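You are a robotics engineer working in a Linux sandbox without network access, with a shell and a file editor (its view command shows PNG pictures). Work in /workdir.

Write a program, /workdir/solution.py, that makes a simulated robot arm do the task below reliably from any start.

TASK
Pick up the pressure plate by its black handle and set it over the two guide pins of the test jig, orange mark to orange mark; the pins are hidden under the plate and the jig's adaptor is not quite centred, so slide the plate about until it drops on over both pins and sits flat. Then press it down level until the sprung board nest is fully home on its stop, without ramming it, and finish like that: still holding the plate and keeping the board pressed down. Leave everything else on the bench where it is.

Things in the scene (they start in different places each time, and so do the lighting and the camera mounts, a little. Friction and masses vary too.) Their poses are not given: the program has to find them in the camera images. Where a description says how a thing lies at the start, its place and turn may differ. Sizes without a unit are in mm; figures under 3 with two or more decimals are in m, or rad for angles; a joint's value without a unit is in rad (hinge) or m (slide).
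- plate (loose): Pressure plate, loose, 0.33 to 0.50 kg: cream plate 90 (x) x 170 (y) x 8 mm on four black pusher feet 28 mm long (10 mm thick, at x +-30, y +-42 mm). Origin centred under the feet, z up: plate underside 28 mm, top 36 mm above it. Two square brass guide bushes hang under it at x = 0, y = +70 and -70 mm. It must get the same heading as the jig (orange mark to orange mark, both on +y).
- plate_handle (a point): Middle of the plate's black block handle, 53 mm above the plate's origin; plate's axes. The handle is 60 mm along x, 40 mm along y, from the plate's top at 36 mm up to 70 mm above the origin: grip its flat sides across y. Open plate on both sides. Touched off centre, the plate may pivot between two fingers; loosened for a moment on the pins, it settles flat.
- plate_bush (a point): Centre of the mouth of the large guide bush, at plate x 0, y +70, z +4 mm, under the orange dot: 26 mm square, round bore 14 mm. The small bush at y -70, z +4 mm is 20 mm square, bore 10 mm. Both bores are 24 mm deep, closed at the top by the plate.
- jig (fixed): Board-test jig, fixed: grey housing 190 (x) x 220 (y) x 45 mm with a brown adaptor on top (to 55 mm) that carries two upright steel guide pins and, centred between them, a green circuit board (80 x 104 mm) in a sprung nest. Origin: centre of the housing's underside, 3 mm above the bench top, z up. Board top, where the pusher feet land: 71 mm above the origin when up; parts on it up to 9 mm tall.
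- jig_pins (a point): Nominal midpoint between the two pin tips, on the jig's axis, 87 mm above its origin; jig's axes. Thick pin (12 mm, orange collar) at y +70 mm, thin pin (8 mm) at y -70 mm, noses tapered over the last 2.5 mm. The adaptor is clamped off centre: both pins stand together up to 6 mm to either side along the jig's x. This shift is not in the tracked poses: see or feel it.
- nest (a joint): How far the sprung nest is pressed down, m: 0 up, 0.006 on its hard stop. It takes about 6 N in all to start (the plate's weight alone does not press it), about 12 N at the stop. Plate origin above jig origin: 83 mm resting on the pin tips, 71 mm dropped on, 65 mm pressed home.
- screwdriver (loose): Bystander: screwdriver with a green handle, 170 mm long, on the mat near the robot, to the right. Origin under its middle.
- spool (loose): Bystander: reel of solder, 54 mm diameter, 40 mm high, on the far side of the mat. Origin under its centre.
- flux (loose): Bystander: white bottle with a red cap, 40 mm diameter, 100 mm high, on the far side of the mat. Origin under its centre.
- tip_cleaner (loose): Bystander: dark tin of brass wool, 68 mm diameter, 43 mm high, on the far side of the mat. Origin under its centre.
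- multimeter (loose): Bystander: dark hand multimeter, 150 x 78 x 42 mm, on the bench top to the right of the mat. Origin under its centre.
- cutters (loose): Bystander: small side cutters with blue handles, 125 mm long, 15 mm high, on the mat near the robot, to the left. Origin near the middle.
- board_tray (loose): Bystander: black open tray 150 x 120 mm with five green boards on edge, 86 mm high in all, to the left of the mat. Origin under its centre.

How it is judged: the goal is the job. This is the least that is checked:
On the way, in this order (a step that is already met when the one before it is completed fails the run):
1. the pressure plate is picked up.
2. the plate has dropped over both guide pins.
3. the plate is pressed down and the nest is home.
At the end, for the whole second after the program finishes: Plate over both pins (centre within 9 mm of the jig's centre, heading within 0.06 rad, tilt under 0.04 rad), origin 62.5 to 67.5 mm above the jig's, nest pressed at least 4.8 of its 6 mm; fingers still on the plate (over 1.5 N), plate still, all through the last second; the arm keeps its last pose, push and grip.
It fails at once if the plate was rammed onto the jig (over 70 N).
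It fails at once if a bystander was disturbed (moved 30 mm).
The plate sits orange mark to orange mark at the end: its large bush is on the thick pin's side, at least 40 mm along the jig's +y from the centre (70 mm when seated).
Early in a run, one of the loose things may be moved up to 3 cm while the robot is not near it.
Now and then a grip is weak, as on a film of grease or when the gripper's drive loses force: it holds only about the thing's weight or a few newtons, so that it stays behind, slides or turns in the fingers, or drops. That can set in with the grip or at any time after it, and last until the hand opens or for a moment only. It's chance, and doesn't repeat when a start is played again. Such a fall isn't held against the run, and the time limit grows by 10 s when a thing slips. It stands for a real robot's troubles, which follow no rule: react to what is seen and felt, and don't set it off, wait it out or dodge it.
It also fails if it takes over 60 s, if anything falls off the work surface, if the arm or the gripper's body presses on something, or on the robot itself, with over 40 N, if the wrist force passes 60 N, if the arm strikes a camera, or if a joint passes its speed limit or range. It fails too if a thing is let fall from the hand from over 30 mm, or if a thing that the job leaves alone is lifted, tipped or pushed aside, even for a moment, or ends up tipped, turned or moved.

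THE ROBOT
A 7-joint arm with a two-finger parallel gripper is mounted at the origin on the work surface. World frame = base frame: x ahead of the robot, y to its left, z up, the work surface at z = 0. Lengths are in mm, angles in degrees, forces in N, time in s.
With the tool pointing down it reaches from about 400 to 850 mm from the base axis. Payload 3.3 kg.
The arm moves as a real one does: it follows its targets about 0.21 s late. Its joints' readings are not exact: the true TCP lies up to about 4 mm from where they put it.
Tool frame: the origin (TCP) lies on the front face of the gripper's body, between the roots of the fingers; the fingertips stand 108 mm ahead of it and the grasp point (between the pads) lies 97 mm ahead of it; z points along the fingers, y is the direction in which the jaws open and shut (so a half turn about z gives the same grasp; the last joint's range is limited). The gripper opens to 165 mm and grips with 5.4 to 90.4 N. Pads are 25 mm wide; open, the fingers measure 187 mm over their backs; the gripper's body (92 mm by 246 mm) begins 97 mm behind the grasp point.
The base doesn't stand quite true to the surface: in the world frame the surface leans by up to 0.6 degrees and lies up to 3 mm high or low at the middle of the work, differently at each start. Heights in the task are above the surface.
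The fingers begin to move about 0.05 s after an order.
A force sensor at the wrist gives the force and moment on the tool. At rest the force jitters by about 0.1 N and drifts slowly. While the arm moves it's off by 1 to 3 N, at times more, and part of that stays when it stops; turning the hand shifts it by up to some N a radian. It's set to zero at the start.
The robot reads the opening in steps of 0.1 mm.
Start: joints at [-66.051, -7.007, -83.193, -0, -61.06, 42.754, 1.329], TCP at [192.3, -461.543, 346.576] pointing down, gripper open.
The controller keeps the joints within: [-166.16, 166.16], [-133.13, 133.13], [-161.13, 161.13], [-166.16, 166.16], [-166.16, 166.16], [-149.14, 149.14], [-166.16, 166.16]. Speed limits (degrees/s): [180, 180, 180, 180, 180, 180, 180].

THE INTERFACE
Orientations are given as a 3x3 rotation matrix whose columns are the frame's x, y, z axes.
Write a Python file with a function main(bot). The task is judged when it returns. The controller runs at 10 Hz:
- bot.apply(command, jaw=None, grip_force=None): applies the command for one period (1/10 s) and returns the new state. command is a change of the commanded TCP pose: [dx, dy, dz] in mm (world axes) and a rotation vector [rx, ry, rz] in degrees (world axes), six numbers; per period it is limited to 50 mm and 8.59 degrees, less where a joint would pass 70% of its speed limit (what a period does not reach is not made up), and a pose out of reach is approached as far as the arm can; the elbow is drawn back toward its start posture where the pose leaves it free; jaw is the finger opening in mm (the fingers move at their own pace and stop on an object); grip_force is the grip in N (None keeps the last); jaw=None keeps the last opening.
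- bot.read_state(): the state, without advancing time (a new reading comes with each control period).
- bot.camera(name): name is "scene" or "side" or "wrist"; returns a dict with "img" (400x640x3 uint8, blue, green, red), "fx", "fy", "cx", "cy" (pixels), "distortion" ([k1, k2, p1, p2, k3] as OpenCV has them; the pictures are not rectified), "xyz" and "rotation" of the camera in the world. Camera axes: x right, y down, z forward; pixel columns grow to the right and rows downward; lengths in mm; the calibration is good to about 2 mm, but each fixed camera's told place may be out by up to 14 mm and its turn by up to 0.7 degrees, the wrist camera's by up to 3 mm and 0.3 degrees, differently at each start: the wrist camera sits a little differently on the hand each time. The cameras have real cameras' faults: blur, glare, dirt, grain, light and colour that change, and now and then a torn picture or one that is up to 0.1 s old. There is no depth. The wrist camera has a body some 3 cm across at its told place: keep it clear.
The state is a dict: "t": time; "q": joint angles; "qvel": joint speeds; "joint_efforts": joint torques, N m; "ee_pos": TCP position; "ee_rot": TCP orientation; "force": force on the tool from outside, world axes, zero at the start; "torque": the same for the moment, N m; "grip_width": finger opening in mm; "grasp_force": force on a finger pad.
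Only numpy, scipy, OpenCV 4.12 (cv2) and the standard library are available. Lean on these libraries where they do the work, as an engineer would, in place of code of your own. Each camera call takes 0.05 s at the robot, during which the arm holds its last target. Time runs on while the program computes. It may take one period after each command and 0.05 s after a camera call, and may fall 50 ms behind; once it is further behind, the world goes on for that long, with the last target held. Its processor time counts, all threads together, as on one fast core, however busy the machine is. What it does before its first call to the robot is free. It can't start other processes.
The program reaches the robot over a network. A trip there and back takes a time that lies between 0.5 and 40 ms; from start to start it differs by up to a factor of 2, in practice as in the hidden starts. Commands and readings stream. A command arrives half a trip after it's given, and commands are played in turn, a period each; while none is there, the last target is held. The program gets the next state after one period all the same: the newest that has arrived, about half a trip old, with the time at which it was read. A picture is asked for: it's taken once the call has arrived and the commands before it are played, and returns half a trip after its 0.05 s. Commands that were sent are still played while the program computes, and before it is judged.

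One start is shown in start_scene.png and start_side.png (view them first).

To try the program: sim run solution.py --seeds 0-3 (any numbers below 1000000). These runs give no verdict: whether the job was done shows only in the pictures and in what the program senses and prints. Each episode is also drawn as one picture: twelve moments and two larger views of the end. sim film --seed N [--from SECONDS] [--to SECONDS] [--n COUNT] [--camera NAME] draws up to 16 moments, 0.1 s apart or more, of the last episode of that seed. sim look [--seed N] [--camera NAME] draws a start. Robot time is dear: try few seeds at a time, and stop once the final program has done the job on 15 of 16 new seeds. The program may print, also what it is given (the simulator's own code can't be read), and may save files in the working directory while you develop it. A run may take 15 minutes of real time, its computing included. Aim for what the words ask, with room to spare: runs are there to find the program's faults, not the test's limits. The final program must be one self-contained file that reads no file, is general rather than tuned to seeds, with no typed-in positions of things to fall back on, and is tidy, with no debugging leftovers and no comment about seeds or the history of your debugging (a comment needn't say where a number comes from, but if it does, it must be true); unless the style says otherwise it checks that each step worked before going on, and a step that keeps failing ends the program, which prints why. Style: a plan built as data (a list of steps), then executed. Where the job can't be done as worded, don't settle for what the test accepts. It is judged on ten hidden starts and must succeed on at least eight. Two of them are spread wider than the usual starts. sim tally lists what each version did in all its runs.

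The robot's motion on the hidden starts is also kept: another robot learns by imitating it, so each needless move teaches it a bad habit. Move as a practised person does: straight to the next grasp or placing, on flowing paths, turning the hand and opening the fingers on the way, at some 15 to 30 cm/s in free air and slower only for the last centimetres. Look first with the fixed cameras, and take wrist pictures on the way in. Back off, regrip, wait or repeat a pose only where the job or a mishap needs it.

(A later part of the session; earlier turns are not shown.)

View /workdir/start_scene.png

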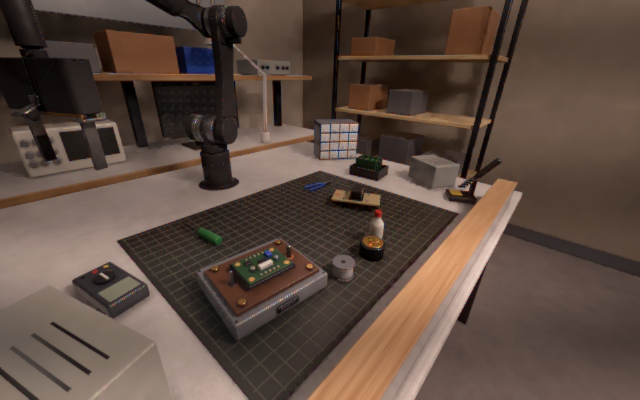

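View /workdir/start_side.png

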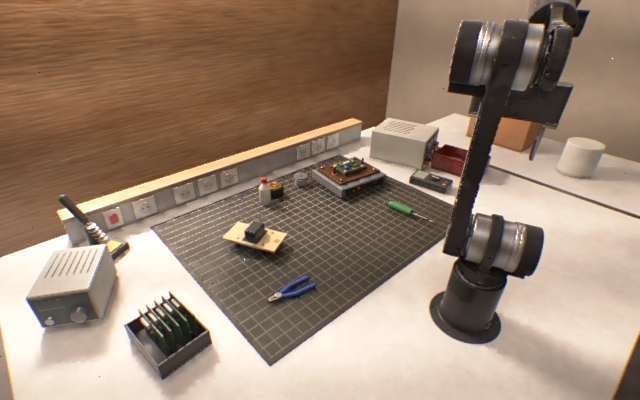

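```bash
cd /workdir; cat > v4.py <<'E'
import pickle,cv2,numpy as np
o=[]
for s in(0,1):
    d=pickle.load(open(f'data/run_{s}.pkl','rb'));W=[r for n,r,k in d['pics'] if n=='wrist'];I=W[3]['img']
    o.append(cv2.resize(I[155:325,150:460],None,fx=5,fy=5,interpolation=cv2.INTER_NEAREST))
    for c in(180,240,300,400): print(s,c,I[166:180,c-2:c+3,1].mean(1).round())
cv2.imwrite('pics/w.png',np.vstack(o))
E
python3 v4.py
```

View /workdir/pics/w.png

```text
0 180 [137. 136. 134. 133. 132. 145. 185. 248. 255. 255. 255. 255. 255. 255.]
0 240 [ 98.  94.  92.  88.  90. 121. 178. 230. 255. 255. 255. 255. 255. 255.]
0 300 [141. 136. 123. 111. 113. 147. 211. 255. 255. 255. 255. 255. 255. 255.]
0 400 [157. 157. 157. 155. 158. 187. 245. 255. 255. 255. 255. 255. 255. 255.]
1 180 [ 68.  66.  68.  68.  68.  75.  91. 119. 151. 178. 196. 207. 208. 205.]
1 240 [  0.   0.   0.   0.  19.  58.  98. 133. 164. 188. 206. 214. 214. 214.]
1 300 [ 0.  0.  0.  0. 13. 47. 67. 84. 92. 93. 99. 99. 97. 93.]
1 400 [  1.   0.   0.   0.  13.  42.  71. 112. 152. 183. 201. 206. 207. 208.]
```

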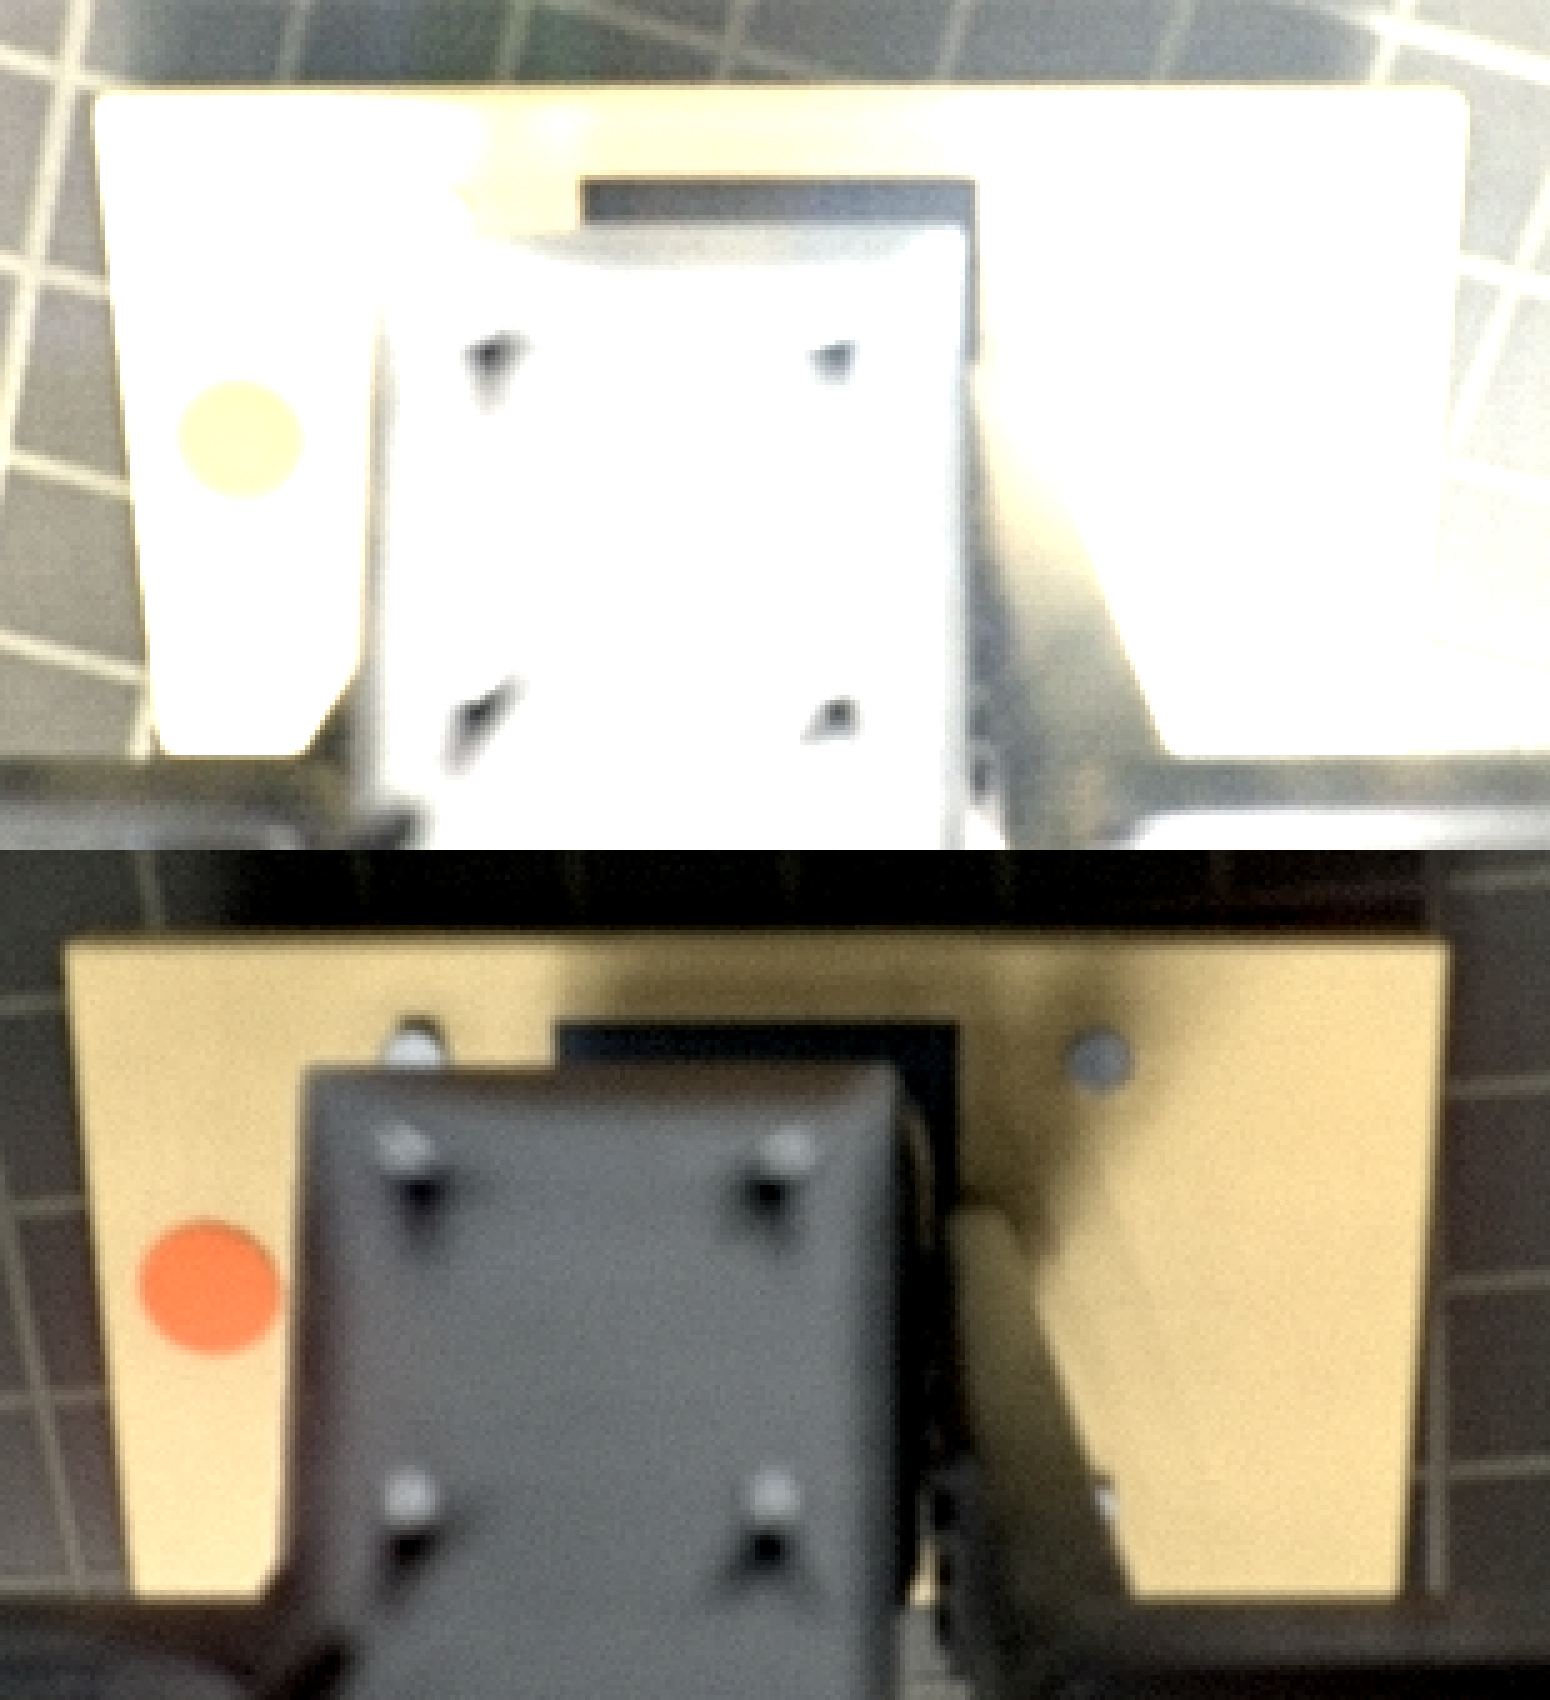

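```bash
cd /workdir; cat > solution.py <<'E'
"""Set the pressure plate over the jig's guide pins and press the board nest home.

The fixed cameras find the plate and the jig roughly. The wrist camera measures the plate on the
way in and in the fingers, and the jig's adaptor from above, so that errors of the arm and of the
camera's mount cancel. Seating and pressing go by the wrist force. Units: mm, degrees, N, s.
"""
from collections import Counter, namedtuple
from itertools import product

import cv2
import numpy as np
from numpy.linalg import inv, norm
from scipy.ndimage import map_coordinates
from scipy.optimize import least_squares
from scipy.spatial.transform import Rotation

cv2.setNumThreads(1)

# The things, each in its own frame. The jig's frame is centred between its pins; the board and
# the adaptor's knobs are shifted together with them.
MAT_TOP = 3.0
CORNERS = list(product((-1, 1), repeat=2))
PLATE_HALF, PLATE_TOP, PLATE_THICKNESS = (45.0, 85.0), 36.0, 8.0
HANDLE_WIDTH, HANDLE_MIDDLE = 40.0, 53.0
PIN_Y, DOT_RADIUS = 70.0, 9.0
ADAPTOR_HALF, ADAPTOR_TOP, BOARD_TOP = (74.0, 95.0), 55.0, 71.0
GOLD_DISCS = ([((30.0 * i, 42.0 * j, BOARD_TOP), 6.0) for i, j in CORNERS]   # the board's pads
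              + [((62.0 * i, 80.0 * j, 61.0), 7.5) for i, j in CORNERS])     # the adaptor's knobs
BLUE_PART = (-16.0, 25.0, 78.0)
CARRIED, ON_PINS, DROPPED, HOME = 122.0, 83.0, 71.0, 65.0     # plate's origin above the jig's

# The robot.
PERIOD = 0.1
GRASP_DEPTH, FINGER_LENGTH = 97.0, 108.0
TWIST_LIMIT = 164.0                                      # of the last joint
WORK_CENTRE, WORK_REACH = (570.0, 0.0), (330.0, 500.0)   # the area that is searched
FREE_SPEED, TURN_SPEED = 280.0, 75.0
OPEN_JAW, GRIP_FORCE = 72.0, 60.0
TOUCH_FORCE, PRESS_FORCE, BUMP_FORCE = 3.0, 22.0, 20.0
VIEW_OFFSET = 32.0      # the hand comes in this far to one side, where it does not block the view


class Failed(Exception):
    """A step did not do what it should; the message says why."""


class Slipping(Failed):
    """The plate is still between the fingers but is not held firmly."""


class Lost(Failed):
    """The plate is neither in the fingers nor where it was thought to be."""


# ---------------------------------------------------------------- poses (4x4 matrices)

def pose(xyz=(0, 0, 0), heading=0.0, tilt=(0, 0)):
    """A frame turned about z by heading, then tipped about the outer x and y by tilt."""
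    m = np.eye(4)
    m[:3, :3] = Rotation.from_euler("zxy", [heading, *tilt], degrees=True).as_matrix()
    m[:3, 3] = xyz
    return m


def angles(m):
    """The heading and the two tilts of a frame, as pose() takes them."""
    return Rotation.from_matrix(m[:3, :3]).as_euler("zxy", degrees=True)


def heading_of(m):
    return angles(m)[0]


def tilt_of(m):
    return np.degrees(np.arccos(np.clip(m[2, 2], -1, 1)))


def moved(m, shift):
    """A frame shifted along the world's axes."""
    return pose(shift) @ m


def at_height(m, z):
    return moved(m, (0, 0, z - m[2, 3]))


def levelled(m):
    return pose(m[:3, 3], heading_of(m))


def place(m, points):
    return np.asarray(points, float) @ m[:3, :3].T + m[:3, 3]


def wrap(angle):
    return (angle + 180.0) % 360.0 - 180.0


def box(half, low, high):
    return np.array([(i * half[0], j * half[1], z) for i, j in CORNERS for z in (low, high)])


HALF_TURN = pose(heading=180.0)


# ---------------------------------------------------------------- pictures

class Picture:
    """A camera picture with its calibration and a mask of the pixels that may be used."""

    def __init__(self, shot):
        self.image = shot["img"]
        self.frame = pose(shot["xyz"])
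        self.frame[:3, :3] = shot["rotation"]
        self.eye = self.frame[:3, 3]
        self.focal = np.array([shot["fx"], shot["fy"]])
        self.centre = np.array([shot["cx"], shot["cy"]])
        self.distortion = shot["distortion"]
        self.clear = np.ones(self.image.shape[:2], np.uint8)

    def project(self, points):
        """Pixels of world points (cv2.projectPoints is too slow for whole grids)."""
        p = (points - self.eye) @ self.frame[:3, :3]
        x, y = (p[..., i] / np.maximum(p[..., 2], 1.0) for i in (0, 1))
        k1, k2, p1, p2, k3 = self.distortion
        r2 = np.minimum(x * x + y * y, 2.0)
        gain = 1 + r2 * (k1 + r2 * (k2 + r2 * k3))
        bent = [x * gain + 2 * p1 * x * y + p2 * (r2 + 2 * x * x),
                y * gain + 2 * p2 * x * y + p1 * (r2 + 2 * y * y)]
        return self.centre + self.focal * np.stack(bent, -1)

    def hide(self, points):
        """Mask out the convex body with these world corners."""
        cv2.fillConvexPoly(self.clear, cv2.convexHull(self.project(points).astype(np.int32)), 0)

    def shows(self, pixels):
        return map_coordinates(self.clear, [pixels[..., 1], pixels[..., 0]], order=0) > 0

    def colours(self, points):
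        """Logarithms of the colours seen at a 2-D array of world points; NaN where hidden."""
        pixels = self.project(points).astype(np.float32)
        colours = np.log(cv2.remap(self.image, pixels, None, cv2.INTER_LINEAR) + np.float32(20))
        colours[cv2.remap(self.clear, pixels, None, cv2.INTER_NEAREST) == 0] = np.nan
        return colours

    def patch(self, frame, centre, radius):
        """Mean log colour of a small square on a thing; NaN if any of it is hidden."""
        steps = np.linspace(-radius, radius, 5)
        points = [[np.add(centre, (x, y, 0)) for x in steps] for y in steps]
        return self.colours(place(frame, points)).mean((0, 1))


# ---------------------------------------------------------------- models of what is seen

def rectangle(half, z, spacing):
    """Points and outward normals along a level rectangle, short of its corners."""
    rows = []
    for axis, side in product((0, 1), (-1, 1)):
        normal, tangent, reach = side * np.eye(3)[axis], np.eye(3)[1 - axis], half[1 - axis] - 6
        for along in np.linspace(-reach, reach, round(2 * reach / spacing) + 1):
            rows.append((normal * half[axis] + along * tangent + (0, 0, z), normal))
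    return np.array(rows)


def circle(centre, radius, count):
    """Points and outward normals round a level circle."""
    turn = np.linspace(0, 2 * np.pi, count, endpoint=False)
    normals = np.c_[np.cos(turn), np.sin(turn), np.zeros(count)]
    return np.stack([centre + radius * normals, normals], 1)


def across(edge, gap):
    """Pairs of points on either side of an edge, the inner one first."""
    return np.stack([edge[:, 0] - gap * edge[:, 1], edge[:, 0] + gap * edge[:, 1]], 1)


# Colour measures, as weights on the logarithms of blue, green and red.
BRIGHT, CREAM, GOLD = (0.4, 1.0, 0.6), (-1.25, 1.1, 1.0), (0, 1.2, 1.8)
RED, BLUE, ORANGE = (0, -3, 3), (2, 0, -2), (-1, -1, 1)

# A pattern lies at about one height and lists pairs of points, of which the first has more of
# the pattern's colour measure than the second.
Pattern = namedtuple("Pattern", "height measure pairs")
PLATE_TO_HANDLE = [((25 * i, 62 * j, PLATE_TOP), (8 * i, 5 * j, PLATE_TOP)) for i, j in CORNERS] * 2
ADAPTOR_TO_BOARD = [((62 * i, 66 * j, ADAPTOR_TOP), (22 * i, 30 * j, BOARD_TOP))
                    for i, j in CORNERS] * 2
PLATE_ROUGH = Pattern(PLATE_TOP, CREAM, np.concatenate(
    [across(rectangle(PLATE_HALF, PLATE_TOP, 26), 9), PLATE_TO_HANDLE]))
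PLATE_FINE = Pattern(PLATE_TOP, BRIGHT, np.concatenate(
    [across(rectangle(PLATE_HALF, PLATE_TOP, 12), 3.5), PLATE_TO_HANDLE]))
JIG_ROUGH = Pattern(ADAPTOR_TOP, RED, np.concatenate(
    [across(rectangle(ADAPTOR_HALF, ADAPTOR_TOP, 32), 9), ADAPTOR_TO_BOARD]))
JIG_FINE = Pattern(ADAPTOR_TOP, RED, across(rectangle(ADAPTOR_HALF, ADAPTOR_TOP, 12), 4))
JIG_DISCS = Pattern(66.0, GOLD, np.concatenate([across(circle(c, r, 8), 3.5) for c, r in GOLD_DISCS]))

# An outline lists edges, each with the weights on blue, green and red by which it darkens outwards.
JIG_OUTLINE = [((0.0, 0.5, 0.5), circle(c, r, 24)) for c, r in GOLD_DISCS]
DOT_EDGE = ((-0.5, -0.5, 0.0), circle((0, PIN_Y, PLATE_TOP), DOT_RADIUS, 32))


def plate_outline(picture, plate):
    """The plate's rim and dot. Where a side face shows, the rim's edge is seen partway down it."""
    rim = rectangle(PLATE_HALF, PLATE_TOP, 3.0)
    facing = ((place(inv(plate), picture.eye) - rim[:, 0]) * rim[:, 1]).sum(1) > 0
    rim[facing, 0, 2] -= PLATE_THICKNESS / 2
    return [((0.2, 0.5, 0.3), rim), DOT_EDGE]


# ---------------------------------------------------------------- finding and measuring

def search(pictures, pattern, guess, reach, step, turns, slack=0):
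    """Slide and turn a level pattern about a guess; return the best pose and its score (up to 1).

    slack is the number of steps by which the pictures may disagree.
    """
    count = np.ceil(np.broadcast_to(reach, 2) / step).astype(int)
    margin = int(140 / step) + 2
    xs, ys = (guess[i, 3] + step * np.arange(-n - margin, n + margin + 1) for i, n in enumerate(count))
    level = guess[2, 3] + pattern.height
    grid = np.stack(np.meshgrid(xs, ys, [level], indexing="ij"), -1)[:, :, 0]
    nx, ny = 2 * count + 1
    frames = [pose(guess[:3, 3], heading_of(guess) + turn) for turn in turns]
    scores = np.zeros((len(frames), nx, ny), np.float32)
    for picture in pictures:
        view = picture.colours(grid) @ np.float32(pattern.measure)
        for frame, score in zip(frames, scores):
            rays = place(frame, pattern.pairs) - picture.eye
            seen = picture.eye + rays * (level - picture.eye[2]) / rays[..., 2:]
            cells = np.rint((seen - guess[:3, 3])[..., :2] / step).clip(-margin, margin) + margin
            total = np.zeros_like(score)
            for (i, j), (k, m) in cells.astype(int):
                gap = view[i:i + nx, j:j + ny] - view[k:k + nx, m:m + ny]
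                total += cv2.patchNaNs(gap, 0).clip(-1, 1)
            score += cv2.dilate(total, np.ones((2 * slack + 1,) * 2))
    turn, i, j = np.unravel_index(scores.argmax(), scores.shape)
    best = pose((xs[i + margin], ys[j + margin], guess[2, 3]), heading_of(frames[turn]))
    return best, scores.max() / (len(pictures) * len(pattern.pairs))


# How far a fit may stray from its guess: along the thing's x, y, z, then about its z, x, y.
LYING_FLAT = (50, 50, 50, 30, 0.2, 0.2)
LYING_ANYHOW = (50, 50, 50, 30, 20, 20)
BETWEEN_PADS = (20, 0.05, 20, 0.05, 0.05, 10)
UNMOVED = (0.01,) * 6
Fit = namedtuple("Fit", "pose support")


def edge_loss(count, scale):
    """For least_squares: Cauchy loss on the first count residuals, squares on the rest."""
    def loss(z):
        rho = np.array([z, np.ones_like(z), np.zeros_like(z)])
        rho[0, :count] = scale ** 2 * np.log1p(z[:count] / scale ** 2)
        rho[1, :count] = 1 / (1 + z[:count] / scale ** 2)
        return rho
    return loss


def fit_outline(picture, outline, guess, freedom, reaches):
    """Refine a pose on the picture's edges, which are sought within each of reaches (pixels) in turn.

    Glare widens bright things, so an edge offset is fitted too. The support is the number of
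    outline points that end up on an edge.
    """
    points, normals = np.concatenate([edge for _, edge in outline]).transpose(1, 0, 2)
    weights = np.concatenate([np.tile(colour, (len(edge), 1)) for colour, edge in outline])
    tangents = np.cross(normals, (0, 0, 1))
    image = cv2.GaussianBlur(picture.image.astype(np.float32), (0, 0), 0.8)
    spread, x = np.r_[freedom, 0.5], np.zeros(7)

    def frame(x):
        return guess @ pose(x[:3], x[3], x[4:6])

    def misses(x):
        gap = edges - picture.project(place(frame(x), points[good]))
        return np.r_[(gap * outward[good]).sum(1) - x[6], x / spread]

    for reach in reaches:
        pixels, ahead = (picture.project(place(frame(x), p)) for p in (points, points + 0.1 * tangents))
        outward = (ahead - pixels)[:, ::-1] * (1, -1)
        outward /= norm(outward, axis=1, keepdims=True)
        offsets = np.arange(-reach - 0.5, reach + 0.51, 0.5)
        lines = pixels[:, None] + offsets[:, None] * outward[:, None]
        profiles = cv2.remap(image, lines.astype(np.float32), None, cv2.INTER_CUBIC)
        fall = -np.gradient(np.einsum("nkc,nc->nk", profiles, weights), 0.5, axis=1)
        peak = fall[:, 1:-1].argmax(1) + 1
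        before, top, after = (fall[np.arange(len(fall)), peak + i] for i in (-1, 0, 1))
        good = picture.shows(lines).all(1) & (top > 3.0) & (top > before) & (top > after)
        if good.sum() < 15:
            return Fit(guess, 0)
        found = offsets[peak[good]] + 0.25 * (after - before)[good] / (2 * top - before - after)[good]
        edges = pixels[good] + found[:, None] * outward[good]
        loss = edge_loss(good.sum(), max(0.5, reach / 4))
        x = least_squares(misses, x, loss=loss, x_scale=10 * spread, max_nfev=6).x
    return Fit(frame(x), int((abs(misses(x)[:-len(x)]) < 1.0).sum()))


def dot_evidence(picture, plate, measure=RED):
    """How much more the plate's +y end looks marked than its -y end."""
    ends = []
    for y in (PIN_Y, -PIN_Y):
        beside = [picture.patch(plate, (x, y, PLATE_TOP), 4) @ measure for x in (-22, 22)]
        ends.append(picture.patch(plate, (0, y, PLATE_TOP), 5) @ measure - np.fmax(*beside))
    return np.fmax(ends[0], 0) - np.fmax(ends[1], 0)


def collar_evidence(picture, jig):
    """How much better the orange collar and the board's blue part fit this heading than its reverse."""
    def marks(frame):
        return (picture.patch(frame, BLUE_PART, 6) @ BLUE
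                + picture.patch(frame, (0, PIN_Y, ADAPTOR_TOP + 2), 7) @ RED / 2)
    return np.nan_to_num(marks(jig) - marks(jig @ HALF_TURN))


def locate(pictures, name, rough, fine, evidence):
    """The rough pose of a thing on the mat, from the fixed cameras' pictures."""
    guess, score = search(pictures, rough, pose((*WORK_CENTRE, MAT_TOP)), WORK_REACH, 6.0,
                          range(-90, 90, 10), slack=1)
    if score < 0.25:
        raise Failed(f"the fixed cameras do not show the {name}")
    views, scores = zip(*(search([p], fine, guess, 24, 2.0, range(-12, 13, 2)) for p in pictures))
    trust = np.maximum(scores, 0.01) ** 4
    turn = np.average([wrap(heading_of(m) - heading_of(guess)) for m in views], weights=trust)
    found = pose(np.average([m[:3, 3] for m in views], 0, trust), heading_of(guess) + turn)
    return found if sum(map(evidence, pictures, views)) >= 0 else found @ HALF_TURN


def dot_forward(picture, plate):
    """The plate's pose, reversed if the wrist picture shows the orange dot at its other end."""
    return plate @ HALF_TURN if dot_evidence(picture, plate, ORANGE) < -0.1 else plate


def sight_plate(picture, guess, reach):
    """Measure the plate near a guess in a wrist picture; None if it does not show well enough."""
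    freedom = LYING_ANYHOW
    if tilt_of(guess) < 3:
        guess, _ = search([picture], PLATE_FINE, guess, reach, 3.0, range(-20, 21, 4))
        freedom = LYING_FLAT
    fit = fit_outline(picture, plate_outline(picture, guess), guess, freedom, (10, 4, 2))
    return dot_forward(picture, fit.pose) if fit.support >= 55 else None


def sight_fallen_plate(picture, near):
    """Look for the plate in a wrist picture at any heading, flat or leaning, on or off the jig."""
    fits = []
    for height in (0.0, DROPPED / 2, DROPPED):
        flat, _ = search([picture], PLATE_ROUGH, at_height(near, MAT_TOP + height), 150, 4.0,
                         range(-90, 90, 6))
        for tilt in [(0, 0), (22, 0), (-22, 0), (0, 25), (0, -25)] if height else [(0, 0)]:
            guess = flat @ pose((0, 0, PLATE_TOP), 0, tilt) @ pose((0, 0, -PLATE_TOP))
            fits.append(fit_outline(picture, plate_outline(picture, guess), guess, LYING_ANYHOW,
                                    (16, 8, 4, 2)))
    best = max(fits, key=lambda fit: fit.support)
    return dot_forward(picture, best.pose) if best.support >= 70 else None


def sight_jig(picture, guess):
    """Measure the jig near a guess in a wrist picture; None if it does not show well enough."""
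    guess, _ = search([picture], JIG_DISCS, guess, 44, 2.0, range(-10, 11, 2))
    fit = fit_outline(picture, JIG_OUTLINE, guess, LYING_FLAT, (5, 3, 2))
    return levelled(fit.pose) if fit.support >= 30 else None


# ---------------------------------------------------------------- the arm

class Arm:
    """Moves the hand by smooth strokes that may overlap, so that a path flows and can be corrected.

    The hand's frame is the tool's, turned over so that z points up. Strokes run in the coordinates
    (bearing, radius, height, twist of the last joint, tilt about x, tilt about y): a path between
    two reachable poses then keeps clear of the base and within the last joint's range.
    """

    def __init__(self, bot):
        self.bot, self.state = bot, bot.read_state()
        self.twist_zero = 0.0
        self.twist_zero = self.state["q"][6] - self.twist_for(self.hand)
        self.strokes = np.zeros((0, 6))
        self.sent = self.goal = self.coordinates(self.hand)
        self.jaw = self.grip_force = None
        self.mount = inv(self.hand) @ Picture(bot.camera("wrist")).frame

    @property
    def hand(self):
        """The hand's pose as it is read."""
        m = pose(self.state["ee_pos"])
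        m[:3, :3] = self.state["ee_rot"] @ np.diag([1, -1, -1])
        return m

    @property
    def target(self):
        """Where the strokes under way will leave the hand."""
        return self.frame(self.goal)

    @property
    def force(self):
        return np.asarray(self.state["force"])

    def twist_for(self, hand):
        bearing = np.degrees(np.arctan2(hand[1, 3], hand[0, 3]))
        return wrap(bearing - heading_of(hand) + self.twist_zero)

    def coordinates(self, hand):
        x, y, z = hand[:3, 3]
        twist = np.clip(self.twist_for(hand), -TWIST_LIMIT, TWIST_LIMIT)
        return np.array([np.degrees(np.arctan2(y, x)), np.hypot(x, y), z, twist, *angles(hand)[1:]])

    def frame(self, c):
        bearing = np.radians(c[0])
        return pose((c[1] * np.cos(bearing), c[1] * np.sin(bearing), c[2]),
                    c[0] - c[3] + self.twist_zero, c[4:])

    def aim(self, hand, speed=FREE_SPEED, ramp=4, delay=0):
        """Add a stroke that ends at this pose; it starts after delay and eases over ramp periods."""
        goal = self.coordinates(hand)
        change = goal - self.goal
        length = norm([np.radians(change[0]) * (goal[1] + self.goal[1]) / 2, *change[1:3]])
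        turn = max(norm([change[0] - change[3], *change[4:]]), abs(change[3]) / 1.3)
        cruise = max(int(np.ceil(max(length / speed, turn / TURN_SPEED) / PERIOD)), 1)
        shares = np.convolve(np.ones(cruise), np.hanning(ramp + 2)[1:-1])
        end = delay + len(shares)
        self.strokes = np.pad(self.strokes, ((0, max(end - len(self.strokes), 0)), (0, 0)))
        self.strokes[delay:end] += np.outer(shares / shares.sum(), change)
        self.goal = goal

    def nudge(self, shift):
        """Shift the hand a little, and play one period."""
        self.aim(moved(self.target, shift), ramp=1)
        self.tick()

    def halt(self):
        self.strokes, self.goal = self.strokes[:0], self.sent

    def ease_off(self):
        """Halt after a touch, and take back the descent that the arm has not yet made."""
        self.halt()
        self.nudge((0, 0, max(self.hand[2, 3] - self.goal[2] - 0.5, 0)))

    def tick(self):
        """Play one period."""
        before = self.frame(self.sent)
        self.sent, self.strokes = self.sent + self.strokes[:1].sum(0), self.strokes[1:]
        after = self.frame(self.sent)
        turn = Rotation.from_matrix(after[:3, :3] @ before[:3, :3].T).as_rotvec(degrees=True)
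        command = np.r_[after[:3, 3] - before[:3, 3], turn]
        self.state = self.bot.apply(command, self.jaw, self.grip_force)

    def run(self, leave=0, until=lambda: False):
        """Play until leave periods of the strokes remain (negative: that long past their end).

        Returns whether it stopped early because until() came true.
        """
        for _ in range(len(self.strokes) - leave):
            self.tick()
            if until():
                return True
        return False

    def synchronise(self):
        """At rest: take the pose that is read as the pose that is commanded."""
        self.sent = self.goal = self.coordinates(self.hand)

    def look(self):
        """A wrist picture with the hand masked out, and the hand's pose when it was taken."""
        picture = Picture(self.bot.camera("wrist"))
        gap = self.state["grip_width"] / 2
        if len(self.strokes):
            self.tick()                       # the arm moves on while the picture is worked on
        hand = picture.frame @ inv(self.mount)
        picture.clear[190:, 202:352] = 0      # the camera's bracket
        picture.clear[296:] = 0               # the gripper's body
        for side in (-1, 1):
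            picture.hide(place(hand, box((17, 10), -FINGER_LENGTH - 3, 0) + (0, side * (gap + 6), 0)))
        return picture, hand


# ---------------------------------------------------------------- the steps

class Job:
    """The steps of the job and what is known between them."""

    def __init__(self, bot):
        self.bot, self.arm = bot, Arm(bot)
        self.jig = self.plate = None    # in the world; the plate as it last lay
        self.parking = None             # the plate's place on the mat
        self.held = None                # the plate in the hand's frame, while it is held
        self.free_force = np.zeros(3)   # the wrist force with the plate hanging free

    # What is known and felt.

    def grasp_for(self, plate):
        """The hand's pose on the handle: of the two ways round, the one that suits the last joint."""
        plate = levelled(plate) if tilt_of(plate) < 3 else plate
        now = self.arm.goal[3]

        def cost(grasp):
            pick, put = (self.arm.twist_for(m @ grasp) for m in (plate, self.jig))
            return (abs(pick - now) + abs(put - pick) + 40 * max(abs(pick) - TWIST_LIMIT + 4, 0)
                    + 2000 * (abs(put) > TWIST_LIMIT - 8))
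        return plate @ min((pose((0, 0, HANDLE_MIDDLE + GRASP_DEPTH), h) for h in (0, 180)), key=cost)

    def over_jig(self, height):
        """The hand's pose that holds the plate in line with the pins at this height."""
        return moved(self.jig, (0, 0, height)) @ inv(self.held)

    def plate_on_jig(self):
        """The held plate's pose in the jig's frame."""
        return inv(self.jig) @ self.arm.hand @ self.held

    def load(self):
        """The upward force on the held plate."""
        return self.arm.force[2] - self.free_force[2]

    def grip_is_weak(self):
        return self.arm.state["grasp_force"] < 0.7 * GRIP_FORCE

    def check_holding(self):
        if self.held is not None and self.arm.state["grip_width"] < HANDLE_WIDTH - 5:
            self.plate, self.held = levelled(self.arm.hand @ self.held), None
            raise Lost("the plate has left the fingers")

    def check_free(self):
        self.check_holding()
        if norm(self.arm.force) > BUMP_FORCE:
            self.arm.ease_off()
            raise Failed("the hand met something on its way")

    def touching(self):
        self.check_holding()
        return self.load() > TOUCH_FORCE

    def travel(self, leave=0):
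        self.arm.run(leave, until=self.check_free)

    def track_held(self, picture, hand):
        """Follow the plate if it has plainly moved in the fingers; return whether it has."""
        expected = hand @ self.held
        outline = plate_outline(picture, expected)
        still = fit_outline(picture, outline, expected, UNMOVED, (2,))
        slid = fit_outline(picture, outline, expected, BETWEEN_PADS, (14, 5, 2))
        change = inv(expected) @ slid.pose
        if slid.support < max(50, 1.3 * still.support) or (norm(change[:3, 3]) < 2.5 and tilt_of(change) < 3):
            return False
        self.held = self.held @ change
        return True

    def home_in(self, sight, waypoint, estimate, tolerance):
        """Measure a thing on the way in and steer to it, until two sightings in a row agree."""
        last = None
        for _ in range(6):
            seen = sight(estimate)
            if seen is None:
                self.travel(min(len(self.arm.strokes), 2) - 2)
                continue
            if last is not None:
                gap = inv(last) @ seen
                if norm(gap[:2, 3]) < tolerance and abs(gap[2, 3]) < 6 and abs(heading_of(gap)) < 2:
                    # A picture that is late on the way down puts the thing too low.
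                    return at_height(seen, max(seen[2, 3], (seen[2, 3] + last[2, 3]) / 2))
            last = estimate = seen
            waypoint(seen)
        return None

    # The steps.

    def survey(self):
        pictures = [Picture(self.bot.camera(name)) for name in ("scene", "side")]
        self.jig = locate(pictures, "jig", JIG_ROUGH, JIG_FINE, collar_evidence)
        for picture in pictures:
            picture.hide(place(self.jig, box(ADAPTOR_HALF, 30, BOARD_TOP)))
        self.plate = locate(pictures, "plate", PLATE_ROUGH, PLATE_FINE, dot_evidence)

    def approach(self):
        """Bring the open fingers to just above the handle."""
        arm = self.arm

        def steer(plate):
            grasp = self.grasp_for(plate)
            if abs(arm.coordinates(grasp)[3] - arm.goal[3]) > 45:     # turn while still high up
                arm.aim(at_height(grasp, arm.goal[2]))
                self.travel(3)
            arm.aim(grasp @ pose((0, 0, 45)), speed=170)
            self.travel(3)

        arm.jaw = OPEN_JAW
        arm.aim(self.grasp_for(self.plate) @ pose((VIEW_OFFSET, 0, 110)))
        self.travel(3)
        plate = self.home_in(lambda guess: sight_plate(arm.look()[0], guess, 60), steer, self.plate, 6)
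        if plate is None:
            raise Lost("the wrist camera does not show the plate where it was expected")
        self.plate = plate

    def descend(self):
        """Lower the fingers to either side of the handle."""
        arm = self.arm
        grasp = self.grasp_for(self.plate)
        arm.aim(grasp @ pose((0, 0, -1)), speed=90)
        if arm.run(-1, until=lambda: arm.force[2] > 8):
            arm.ease_off()
            if arm.hand[2, 3] > grasp[2, 3] + 8:
                raise Lost("the fingers met something above the handle's middle")

    def grip(self):
        """Close on the handle and measure how the plate sits in the hand."""
        arm = self.arm
        arm.jaw, arm.grip_force = 0.0, GRIP_FORCE
        arm.run(-10, until=lambda: arm.state["grasp_force"] > GRIP_FORCE / 4)
        arm.run(-1)
        picture, hand = arm.look()
        arm.tick()
        if abs(arm.state["grip_width"] - HANDLE_WIDTH) > 4:
            raise Lost(f"the fingers closed to {arm.state['grip_width']:.0f} mm, not on the handle")
        if self.grip_is_weak():
            raise Failed("the grip is weak")
        plate = sight_plate(picture, self.plate, 21)
        if plate is None:
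            raise Failed("the wrist camera does not show the plate between the fingers")
        arm.synchronise()
        self.plate, self.held = plate, inv(hand) @ plate
        if self.parking is None:
            self.parking = levelled(plate)

    def lift(self):
        arm = self.arm
        arm.aim(moved(arm.target, (0, 0, MAT_TOP + CARRIED - self.plate[2, 3])), speed=220, ramp=5)
        self.travel(3)
        slid = self.track_held(*arm.look())
        self.check_holding()
        if slid or self.grip_is_weak():
            raise Slipping("the plate slips in the fingers")

    def carry(self):
        """Bring the plate in line with the pins, a little above them."""
        arm = self.arm

        def sight(guess):
            picture, hand = arm.look()
            self.check_holding()
            if self.track_held(picture, hand) and tilt_of(self.held) > 15:
                raise Slipping("the plate has turned in the fingers")
            picture.hide(place(hand @ self.held, box(np.add(PLATE_HALF, 2), 26, PLATE_TOP)))
            return sight_jig(picture, guess)

        def steer(jig):
            self.jig = jig
            above = self.over_jig(ON_PINS + 12)
            arm.aim(at_height(above, arm.goal[2]), speed=150, ramp=3)
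            sideways = len(arm.strokes)
            arm.aim(above, speed=50, ramp=3, delay=max(sideways - 4, 0))
            self.travel(len(arm.strokes) - sideways - 2)

        if abs(arm.twist_for(self.over_jig(CARRIED))) > TWIST_LIMIT:
            raise Slipping("the last joint cannot turn the plate far enough in this grip")
        arm.aim(self.over_jig(CARRIED) @ pose((VIEW_OFFSET, 0, 0)))
        self.travel(2)
        jig = self.home_in(sight, steer, self.jig, 2.5)
        if jig is None:
            raise Failed("the wrist camera does not show the jig's adaptor")
        self.jig = jig

    def seat(self):
        """Lower the plate over the pins until its feet stand on the board."""
        arm = self.arm
        arm.aim(self.over_jig(ON_PINS + 4), speed=35, ramp=2)
        forces = []
        arm.run(until=lambda: self.check_free() or forces.append(arm.force))
        for _ in range(6):
            miss = (self.over_jig(ON_PINS) - arm.hand)[:2, 3]
            if norm(miss) < 1.2:
                break
            arm.nudge((*(0.25 * miss), 0))
            forces.append(arm.force)
        self.free_force = np.median(forces[-5:], axis=0)
        self.feel_down(self.jig[2, 3] + DROPPED)
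        if self.plate_on_jig()[2, 3] > DROPPED + 5:
            self.slide_on()
            self.feel_down(self.jig[2, 3] + DROPPED)
        arm.run(-2)
        if self.plate_on_jig()[2, 3] > DROPPED + 5:
            raise Failed("the plate does not go down over the pins")

    def feel_down(self, height):
        """Lower the held plate until it is borne, which is expected with its origin at this height."""
        arm = self.arm
        drop = (arm.target @ self.held)[2, 3] - height
        arm.aim(moved(arm.target, (0, 0, -max(drop, 0))), speed=14, ramp=1)
        if not arm.run(until=self.touching):
            arm.aim(moved(arm.target, (0, 0, -15)), speed=6, ramp=1)
            arm.run(until=self.touching)
        arm.ease_off()

    def slide_on(self):
        """Slide the plate over the pins' tips in a widening spiral until it drops."""
        arm = self.arm
        arm.run(-2)
        top, centre, turn = arm.hand[2, 3], arm.target[:2, 3], 0.0
        while (radius := 0.5 + 0.4 * turn) < 8:
            self.check_holding()
            sideways = (arm.force - self.free_force)[:2]
            if arm.hand[2, 3] < top - 1.5 or norm(sideways) > 10:
                arm.nudge((*(arm.hand - arm.target)[:2, 3], 0))
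                return
            turn += min(1.0 / radius, 0.8)
            point = centre + radius * np.array([np.cos(turn), np.sin(turn)])
            arm.nudge((*(point - arm.target[:2, 3]), np.clip(0.04 * (self.load() - 8), -0.4, 1.0)))
        raise Failed("the plate does not drop on anywhere near the pins")

    def press(self):
        """Press the nest on to its stop, and check that it is there."""
        arm = self.arm
        arm.aim(moved(arm.target, (0, 0, HOME - DROPPED - 0.5)), speed=9, ramp=2)
        if arm.run(until=lambda: self.load() > PRESS_FORCE - 4):
            arm.halt()
        steady = 0
        for _ in range(60):
            self.check_holding()
            excess = self.load() - PRESS_FORCE
            steady = steady + 1 if abs(excess) < 4 else 0
            if steady == 3 or self.plate_on_jig()[2, 3] < HOME - 30:
                break
            arm.nudge((0, 0, 0 if steady else np.clip(0.035 * excess, -0.7, 0.7)))
        self.track_held(*arm.look())
        arm.tick()
        seated = self.plate_on_jig()
        if self.load() < PRESS_FORCE - 6:
            raise Failed(f"the push has reached only {self.load():.0f} N")
        if abs(seated[2, 3] - HOME) > 4.5 or tilt_of(seated) > 3.5:
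            raise Failed(f"the plate stands {seated[2, 3] - HOME:.1f} mm from home, "
                         f"tilted by {tilt_of(seated):.1f} degrees")

    # The steps that follow a mishap.

    def rise(self):
        """Lift the held plate clear of the pins."""
        arm = self.arm
        arm.halt()
        arm.aim(at_height(arm.target, self.over_jig(CARRIED)[2, 3]), speed=100)
        arm.run(2, until=self.check_holding)

    def put_back(self):
        """Stand the plate on the mat where it came from."""
        arm = self.arm
        arm.halt()
        above = moved(self.parking, (0, 0, 15)) @ inv(self.held)
        if norm((above - arm.target)[:2, 3]) > 20:
            arm.aim(at_height(above, self.over_jig(CARRIED)[2, 3]))
            self.travel(2)
        arm.aim(above, speed=150)
        if arm.run(-2, until=lambda: self.check_holding() or arm.force[2] > 5):
            arm.ease_off()
        else:
            self.free_force = arm.force
            self.feel_down(self.parking[2, 3])
        self.plate, self.held = self.parking, None

    def reopen(self):
        """Open the fingers and see how the plate stands between them."""
        arm = self.arm
        arm.jaw = OPEN_JAW
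        arm.run(-3)
        plate = sight_plate(arm.look()[0], self.plate, 30)
        if plate is None:
            raise Lost("the wrist camera does not show the plate under the hand")
        self.plate = plate

    def find_again(self):
        """Look for the plate from above where it was last known, then with the fixed cameras."""
        arm = self.arm
        arm.halt()
        arm.jaw, self.held = OPEN_JAW, None
        arm.run(-2)
        arm.aim(at_height(arm.target, max(arm.goal[2], 270.0)))
        arm.run(2)
        for height, offset in ((290.0, VIEW_OFFSET), (380.0, 70.0)):
            arm.aim(pose((*self.plate[:2, 3], height), heading_of(arm.target)) @ pose((offset, 0, 0)))
            self.travel(-2)
            plate = sight_fallen_plate(arm.look()[0], self.plate)
            if plate is not None:
                self.plate = plate
                return
        pictures = [Picture(self.bot.camera(name)) for name in ("scene", "side")]
        self.plate = locate(pictures, "plate", PLATE_ROUGH, PLATE_FINE, dot_evidence)


# ---------------------------------------------------------------- the plan

# If a step fails, its remedies are carried out and the plan is taken up again at resume.
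Recovery = namedtuple("Recovery", "remedies resume")
Step = namedtuple("Step", "name action recovery")

FIND_AGAIN = Step("find the plate again", Job.find_again, None)
PUT_BACK = Step("put the plate back", Job.put_back, None)
REOPEN = Step("reopen the fingers", Job.reopen, None)
RISE = Step("rise from the jig", Job.rise, None)
START_OVER = Recovery([FIND_AGAIN], "approach the plate")
SET_ON_AGAIN = Recovery([RISE], "carry it to the jig")
MISHAPS = {Lost: START_OVER, Slipping: Recovery([PUT_BACK, REOPEN], "descend to the handle")}

PLAN = [
    Step("survey the bench", Job.survey, Recovery([], "survey the bench")),
    Step("approach the plate", Job.approach, START_OVER),
    Step("descend to the handle", Job.descend, START_OVER),
    Step("grip the handle", Job.grip, Recovery([REOPEN], "descend to the handle")),
    Step("lift the plate", Job.lift, MISHAPS[Slipping]),
    Step("carry it to the jig", Job.carry, SET_ON_AGAIN),
    Step("seat it over the pins", Job.seat, SET_ON_AGAIN),
    Step("press the nest home", Job.press, SET_ON_AGAIN),
]
MAX_FAILURES = 4      # of any one step


def main(bot):
    job, failures, todo = Job(bot), Counter(), list(PLAN)
    while todo:
        step = todo.pop(0)
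        try:
            step.action(job)
        except Failed as failure:
            print(f"{job.arm.state['t']:.1f} s, {step.name}: {failure}")
            failures[step.name] += 1
            recovery = MISHAPS.get(type(failure), step.recovery)
            if recovery is None or failures[step.name] == MAX_FAILURES:
                print(f"Giving up: cannot {step.name}.")
                return
            todo = recovery.remedies + PLAN[[s.name for s in PLAN].index(recovery.resume):]
    print(f"Done: the plate is over both pins and pressed home with {job.load():.0f} N.")
E
cat > trace.py <<'E'

def _P(m): return None if m is None else np.r_[m[:3,3],angles(m)].round(1)
def _wrap_step(st):
    def act(job):
        try: st.action(job)
        finally:
            a=job.arm
            print('  [%.1f] %s q7 %.0f F %s'%(a.state['t'],st.name,a.state['q'][6],a.force.round(1)),'held',_P(job.held),'rel',_P(job.plate_on_jig()) if job.held is not None else None)
    return st._replace(action=act)
PLAN[:]=[_wrap_step(s) for s in PLAN]
_fo=fit_outline;_sup=[]
def fit_outline(*a):
    f=_fo(*a);_sup.append(f.support);return f
def _tr(n):
    f=globals()[n]
    def g(*a):
        r=f(*a);print('     ',n,_P(r),_sup);_sup.clear();return r
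    globals()[n]=g
for _n in('sight_plate','sight_jig','sight_fallen_plate','locate'):_tr(_n)
_so=Job.slide_on
def _so2(j):
    print('   SLIDE from',_P(j.plate_on_jig()));_so(j);print('   SLIDE to',_P(j.plate_on_jig()))
Job.slide_on=_so2
E
cat solution.py trace.py rec.py > dev.py; ./go.sh dev.py 0-3
```

```text
seed 0: ran (21.62 s, 0.05 s of it while the program computed)
  peaks (forces smoothed over 0.04 s; joint_speed as a share of its limit): {'wrist_N': 6.83, 'joint_speed': 0.18}
  printed:
          locate [532.1 248.    3.  -16.    0.    0. ] []
          locate [532.4 -24.9   3.  -72.2   0.    0. ] []
      [0.0] survey the bench q7 1 F [0. 0. 0.] held None rel None
          sight_plate [560.9 -39.4  -7.1 -73.3   0.    0. ] [86]
          sight_plate [554.3 -45.3  11.3 -73.4   0.    0. ] [113]
          sight_plate [554.2 -44.8   8.5 -73.3   0.    0. ] [86]
      [3.8] approach the plate q7 71 F [ 0.7 -0.  -0.5] held None rel None
      [4.8] descend to the handle q7 70 F [ 0.  -0.1 -0.6] held None rel None
          sight_plate [553.2 -45.3   8.1 -73.4   0.    0. ] [96]
      [5.4] grip the handle q7 70 F [0.  0.  2.9] held [   1.4    1.5 -152.6 -180.     0.2   -0.3] rel [ 101.2 -276.2    5.1  -57.4    0.     0. ]
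      [6.3] lift the plate q7 70 F [-1.  -0.  -3.7] held [   1.4    1.5 -152.6 -180.     0.2   -0.3] rel [ 100.  -276.4   89.1  -57.4   -0.     0.2]
          sight_jig [553.6 238.4   7.2 -16.5   0.    0. ] [80, 80, 73, 73, 60]
          sight_jig None [64, 64, 24]
          sight_jig None [67, 67, 24]
          sight_jig None [66, 66, 22]
          sight_jig [568.4 240.4   3.9 -25.4   0.    0. ] [65, 66, 39]
          sight_jig None [61, 70, 29]
      [10.5] carry it to the jig q7 50 F [-0.6  0.1 -5. ] held [   1.4    1.5 -152.6 -180.     0.2   -0.3] rel [-1.  -0.7 94.1  0.1 -0.1  0. ]
    10.5 s, carry it to the jig: the wrist camera does not show the jig's adaptor
          sight_jig [600.8 203.5   7.7 -16.6   0.    0. ] [55, 52, 31]
          sight_jig None [53, 54, 19]
          sight_jig None [40, 41, 28]
          sight_jig None [53, 38, 24]
          sight_jig None [42, 43, 14]
          sight_jig [600.9 172.7  13.9 -16.4   0.    0. ] [39, 47, 30]
      [14.3] carry it to the jig q7 34 F [-0.6 -0.2 -4.4] held [   1.4    1.5 -152.6 -180.     0.2   -0.3] rel [-0.2 -0.9 93.6 -0.4 -0.3  0.1]
    14.3 s, carry it to the jig: the wrist camera does not show the jig's adaptor
          sight_jig [609.6 192.8  28.8 -16.6   0.    0. ] [40, 61, 30]
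          sight_jig None [70, 74, 12]
          sight_jig None [73, 77, 20]
          sight_jig None [70, 73, 17]
          sight_jig None [73, 71, 16]
          sight_jig None [74, 76, 20]
      [17.3] carry it to the jig q7 35 F [-0.8 -0.1 -4.8] held [   1.4    1.5 -152.6 -180.     0.2   -0.3] rel [-0.9 -0.7 94.5  0.  -0.2  0.1]
    17.3 s, carry it to the jig: the wrist camera does not show the jig's adaptor
          sight_jig None [48, 51, 25]
          sight_jig [604.4 196.2  30.2 -15.8   0.    0. ] [55, 55, 36]
          sight_jig None [31, 52, 19]
          sight_jig None [36, 40, 26]
          sight_jig None [36, 46, 28]
          sight_jig None [35, 45, 20]
      [20.3] carry it to the jig q7 35 F [-0.7  0.1 -4.6] held [  -2.     1.5 -153.6 -180.     0.2   -1. ] rel [ 2.4 -0.4 93.4  0.  -0.1  0.7]
    20.3 s, carry it to the jig: the wrist camera does not show the jig's adaptor
    Giving up: cannot carry it to the jig.
    KEY 1056887
seed 1: ran (23.11 s, 0.05 s of it while the program computed)
  peaks (forces smoothed over 0.04 s; joint_speed as a share of its limit): {'wrist_N': 6.11, 'joint_speed': 0.18}
  printed:
          locate [ 566.4 -270.3    3.    16.1    0.     0. ] []
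          locate [619.5 255.9   3.   -4.    0.    0. ] []
      [0.0] survey the bench q7 1 F [0. 0. 0.] held None rel None
          sight_plate [653.4 251.8   2.3  -4.6  -0.    0. ] [164]
          sight_plate [654.1 250.9   1.5  -4.7  -0.    0. ] [135]
      [4.5] approach the plate q7 27 F [ 1.5  0.9 -0.1] held None rel None
      [5.5] descend to the handle q7 27 F [ 0.6  0.6 -0. ] held None rel None
          sight_plate [654.  252.1   1.3  -4.5   0.    0. ] [109]
      [6.1] grip the handle q7 27 F [-1.   0.2  3.4] held [   1.3   -1.6 -152.8 -179.7    0.    -0.3] rel [229.2 477.5  -1.7 -20.5   0.    0. ]
      [7.0] lift the plate q7 27 F [ 0.2  0.4 -2.9] held [   1.3   -1.6 -152.8 -179.7    0.    -0.3] rel [230.4 477.7  88.4 -20.4   0.   -0.1]
          sight_jig [ 586.3 -287.     2.7   15.7    0.     0. ] [104, 103, 98, 85, 78]
          sight_jig [ 626.4 -313.2    4.8   17.4    0.     0. ] [97, 97, 31]
          sight_jig None [84, 84, 26]
          sight_jig None [85, 85, 26]
          sight_jig None [85, 84, 20]
          sight_jig None [84, 83, 19]
      [12.2] carry it to the jig q7 -43 F [ 0.2  0.6 -4.1] held [   1.3   -1.6 -152.8 -179.7    0.    -0.3] rel [-0.2  0.1 94.4  0.1 -0.   0. ]
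    12.2 s, carry it to the jig: the wrist camera does not show the jig's adaptor
          sight_jig [ 663.3 -311.9   19.8   15.6    0.     0. ] [80, 80, 34]
          sight_jig None [67, 67, 22]
          sight_jig None [71, 70, 21]
          sight_jig None [72, 72, 18]
          sight_jig None [72, 72, 22]
          sight_jig None [71, 73, 17]
      [15.4] carry it to the jig q7 -40 F [ 0.1  0.6 -3.9] held [   1.3   -1.6 -152.8 -179.7    0.    -0.3] rel [ 0.  -0.3 94.6  0.1 -0.1  0. ]
    15.4 s, carry it to the jig: the wrist camera does not show the jig's adaptor
          sight_jig None [59, 67, 23]
          sight_jig None [69, 69, 25]
          sight_jig [ 677.8 -340.3   12.8   23.2    0.     0. ] [72, 63, 30]
          sight_jig None [62, 53, 25]
          sight_jig None [68, 73, 25]
          sight_jig None [70, 72, 18]
      [18.6] carry it to the jig q7 -49 F [ 0.1  0.8 -3.9] held [   1.3   -1.6 -152.8 -179.7    0.    -0.3] rel [-0.2  0.  94.5  0.1 -0.   0. ]
    18.6 s, carry it to the jig: the wrist camera does not show the jig's adaptor
          sight_jig [ 711.9 -371.1   23.8   30.5    0.     0. ] [61, 56, 30]
          sight_jig None [78, 81, 21]
          sight_jig None [80, 81, 15]
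          sight_jig None [80, 83, 20]
          sight_jig None [81, 84, 19]
          sight_jig None [82, 86, 11]
      [21.8] carry it to the jig q7 -57 F [ 0.2  0.8 -4. ] held [   1.3   -1.6 -152.8 -179.7    0.    -0.3] rel [ 0.1 -0.4 94.2  0.1 -0.1  0. ]
    21.8 s, carry it to the jig: the wrist camera does not show the jig's adaptor
    Giving up: cannot carry it to the jig.
    KEY 1066468
seed 2: ran (13.35 s, 0.05 s of it while the program computed)
  peaks (forces smoothed over 0.04 s; joint_speed as a share of its limit): {'wrist_N': 16.48, 'joint_speed': 0.27}
  printed:
          locate [523.5 275.3   3.  -14.    0.    0. ] []
          locate [ 526.8 -148.7    3.  -132.9    0.     0. ] []
      [0.0] survey the bench q7 1 F [0. 0. 0.] held None rel None
          sight_plate [ 536.  -146.7   -0.4 -132.7    0.    -0.1] [156]
          sight_plate [ 536.8 -148.5    1.  -133.4   -0.    -0. ] [127]
      [2.7] approach the plate q7 -63 F [ 0.8  0.7 -1.5] held None rel None
      [3.6] descend to the handle q7 -61 F [-0.2 -0.2 -0.2] held None rel None
          sight_plate [ 536.8 -149.4    0.5 -133.5   -0.    -0. ] [122]
      [4.2] grip the handle q7 -61 F [-0.8  2.4  5. ] held [   0.6    1.  -151.4    0.1    0.1   -0.2] rel [ 115.7 -409.    -2.6 -119.5   -0.    -0.1]
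      [5.1] lift the plate q7 -61 F [ 0.8 -0.8 -4.9] held [   0.6    1.  -151.4    0.1    0.1   -0.2] rel [ 116.8 -409.8   87.9 -119.5   -0.    -0.2]
          sight_jig [517.8 267.6   5.9 -13.5   0.    0. ] [123, 119, 115, 135, 128]
          sight_jig [518.1 267.3   5.1 -14.    0.    0. ] [96, 122, 48]
      [7.8] carry it to the jig q7 -138 F [-0.6 -0.5 -5.5] held [   0.6    1.  -151.4    0.1    0.1   -0.2] rel [ 0.8  0.1 98.4  0.5  0.1 -0. ]
      [10.2] seat it over the pins q7 -138 F [-1.6 -0.6  1.8] held [   0.6    1.  -151.4    0.1    0.1   -0.2] rel [ 0.2 -0.3 69.   0.1  0.1  0. ]
      [12.0] press the nest home q7 -138 F [-5.5 -1.8 15.8] held [   0.6    1.  -151.4    0.1    0.1   -0.2] rel [ 0.2 -0.3 63.   0.   0.1  0. ]
    Done: the plate is over both pins and pressed home with 20 N.
    KEY 1072777
seed 3: ran (13.24 s, 0.05 s of it while the program computed)
  peaks (forces smoothed over 0.04 s; joint_speed as a share of its limit): {'wrist_N': 16.84, 'joint_speed': 0.15}
  printed:
          locate [647.   86.1   3.   11.9   0.    0. ] []
          locate [ 603.3 -236.     3.   -16.7    0.     0. ] []
      [0.0] survey the bench q7 1 F [0. 0. 0.] held None rel None
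          sight_plate [ 615.1 -234.2    2.7  -15.4   -0.1   -0. ] [191]
          sight_plate [ 614.9 -235.2    1.8  -15.5    0.    -0. ] [131]
      [2.8] approach the plate q7 -4 F [ 0.2 -0.  -0.7] held None rel None
      [3.8] descend to the handle q7 -4 F [ 0.6  0.2 -0.3] held None rel None
          sight_plate [ 614.4 -235.3    1.4  -15.3    0.    -0. ] [128]
      [4.4] grip the handle q7 -4 F [0.2 1.2 2.4] held [   0.6   -0.1 -153.1 -179.8   -0.1   -0.2] rel [ -98.  -307.8   -1.7  -27.2    0.    -0. ]
      [5.3] lift the plate q7 -4 F [ 0.3 -0.3 -3.4] held [   0.6   -0.1 -153.1 -179.8   -0.1   -0.2] rel [ -97.1 -309.2   88.3  -27.2   -0.    -0.2]
          sight_jig [635.4 112.5   3.8  11.5   0.    0. ] [125, 127, 109, 114, 124]
          sight_jig [635.5 111.8   5.   11.2   0.    0. ] [121, 116, 48]
      [7.6] carry it to the jig q7 -0 F [ 0.5  0.  -3.6] held [   0.6   -0.1 -153.1 -179.8   -0.1   -0.2] rel [  1.   -0.  102.    0.3   0.   -0.2]
      [10.0] seat it over the pins q7 0 F [-1.2  0.7  2.6] held [   0.6   -0.1 -153.1 -179.8   -0.1   -0.2] rel [-0.3 -0.3 68.4 -0.1  0.   0. ]
      [11.9] press the nest home q7 0 F [-3.9  0.7 16.1] held [   0.6   -0.1 -153.1 -179.8   -0.1   -0.2] rel [-0.1 -0.3 62.4 -0.1 -0.  -0.1]
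    Done: the plate is over both pins and pressed home with 20 N.
    KEY 1071001
seed 0 drawn, picture: /workdir/pics/film_35_0.png
seed 1 drawn, picture: /workdir/pics/film_35_1.png
seed 2 drawn, picture: /workdir/pics/film_35_2.png
seed 3 drawn, picture: /workdir/pics/film_35_3.png
4 run
```

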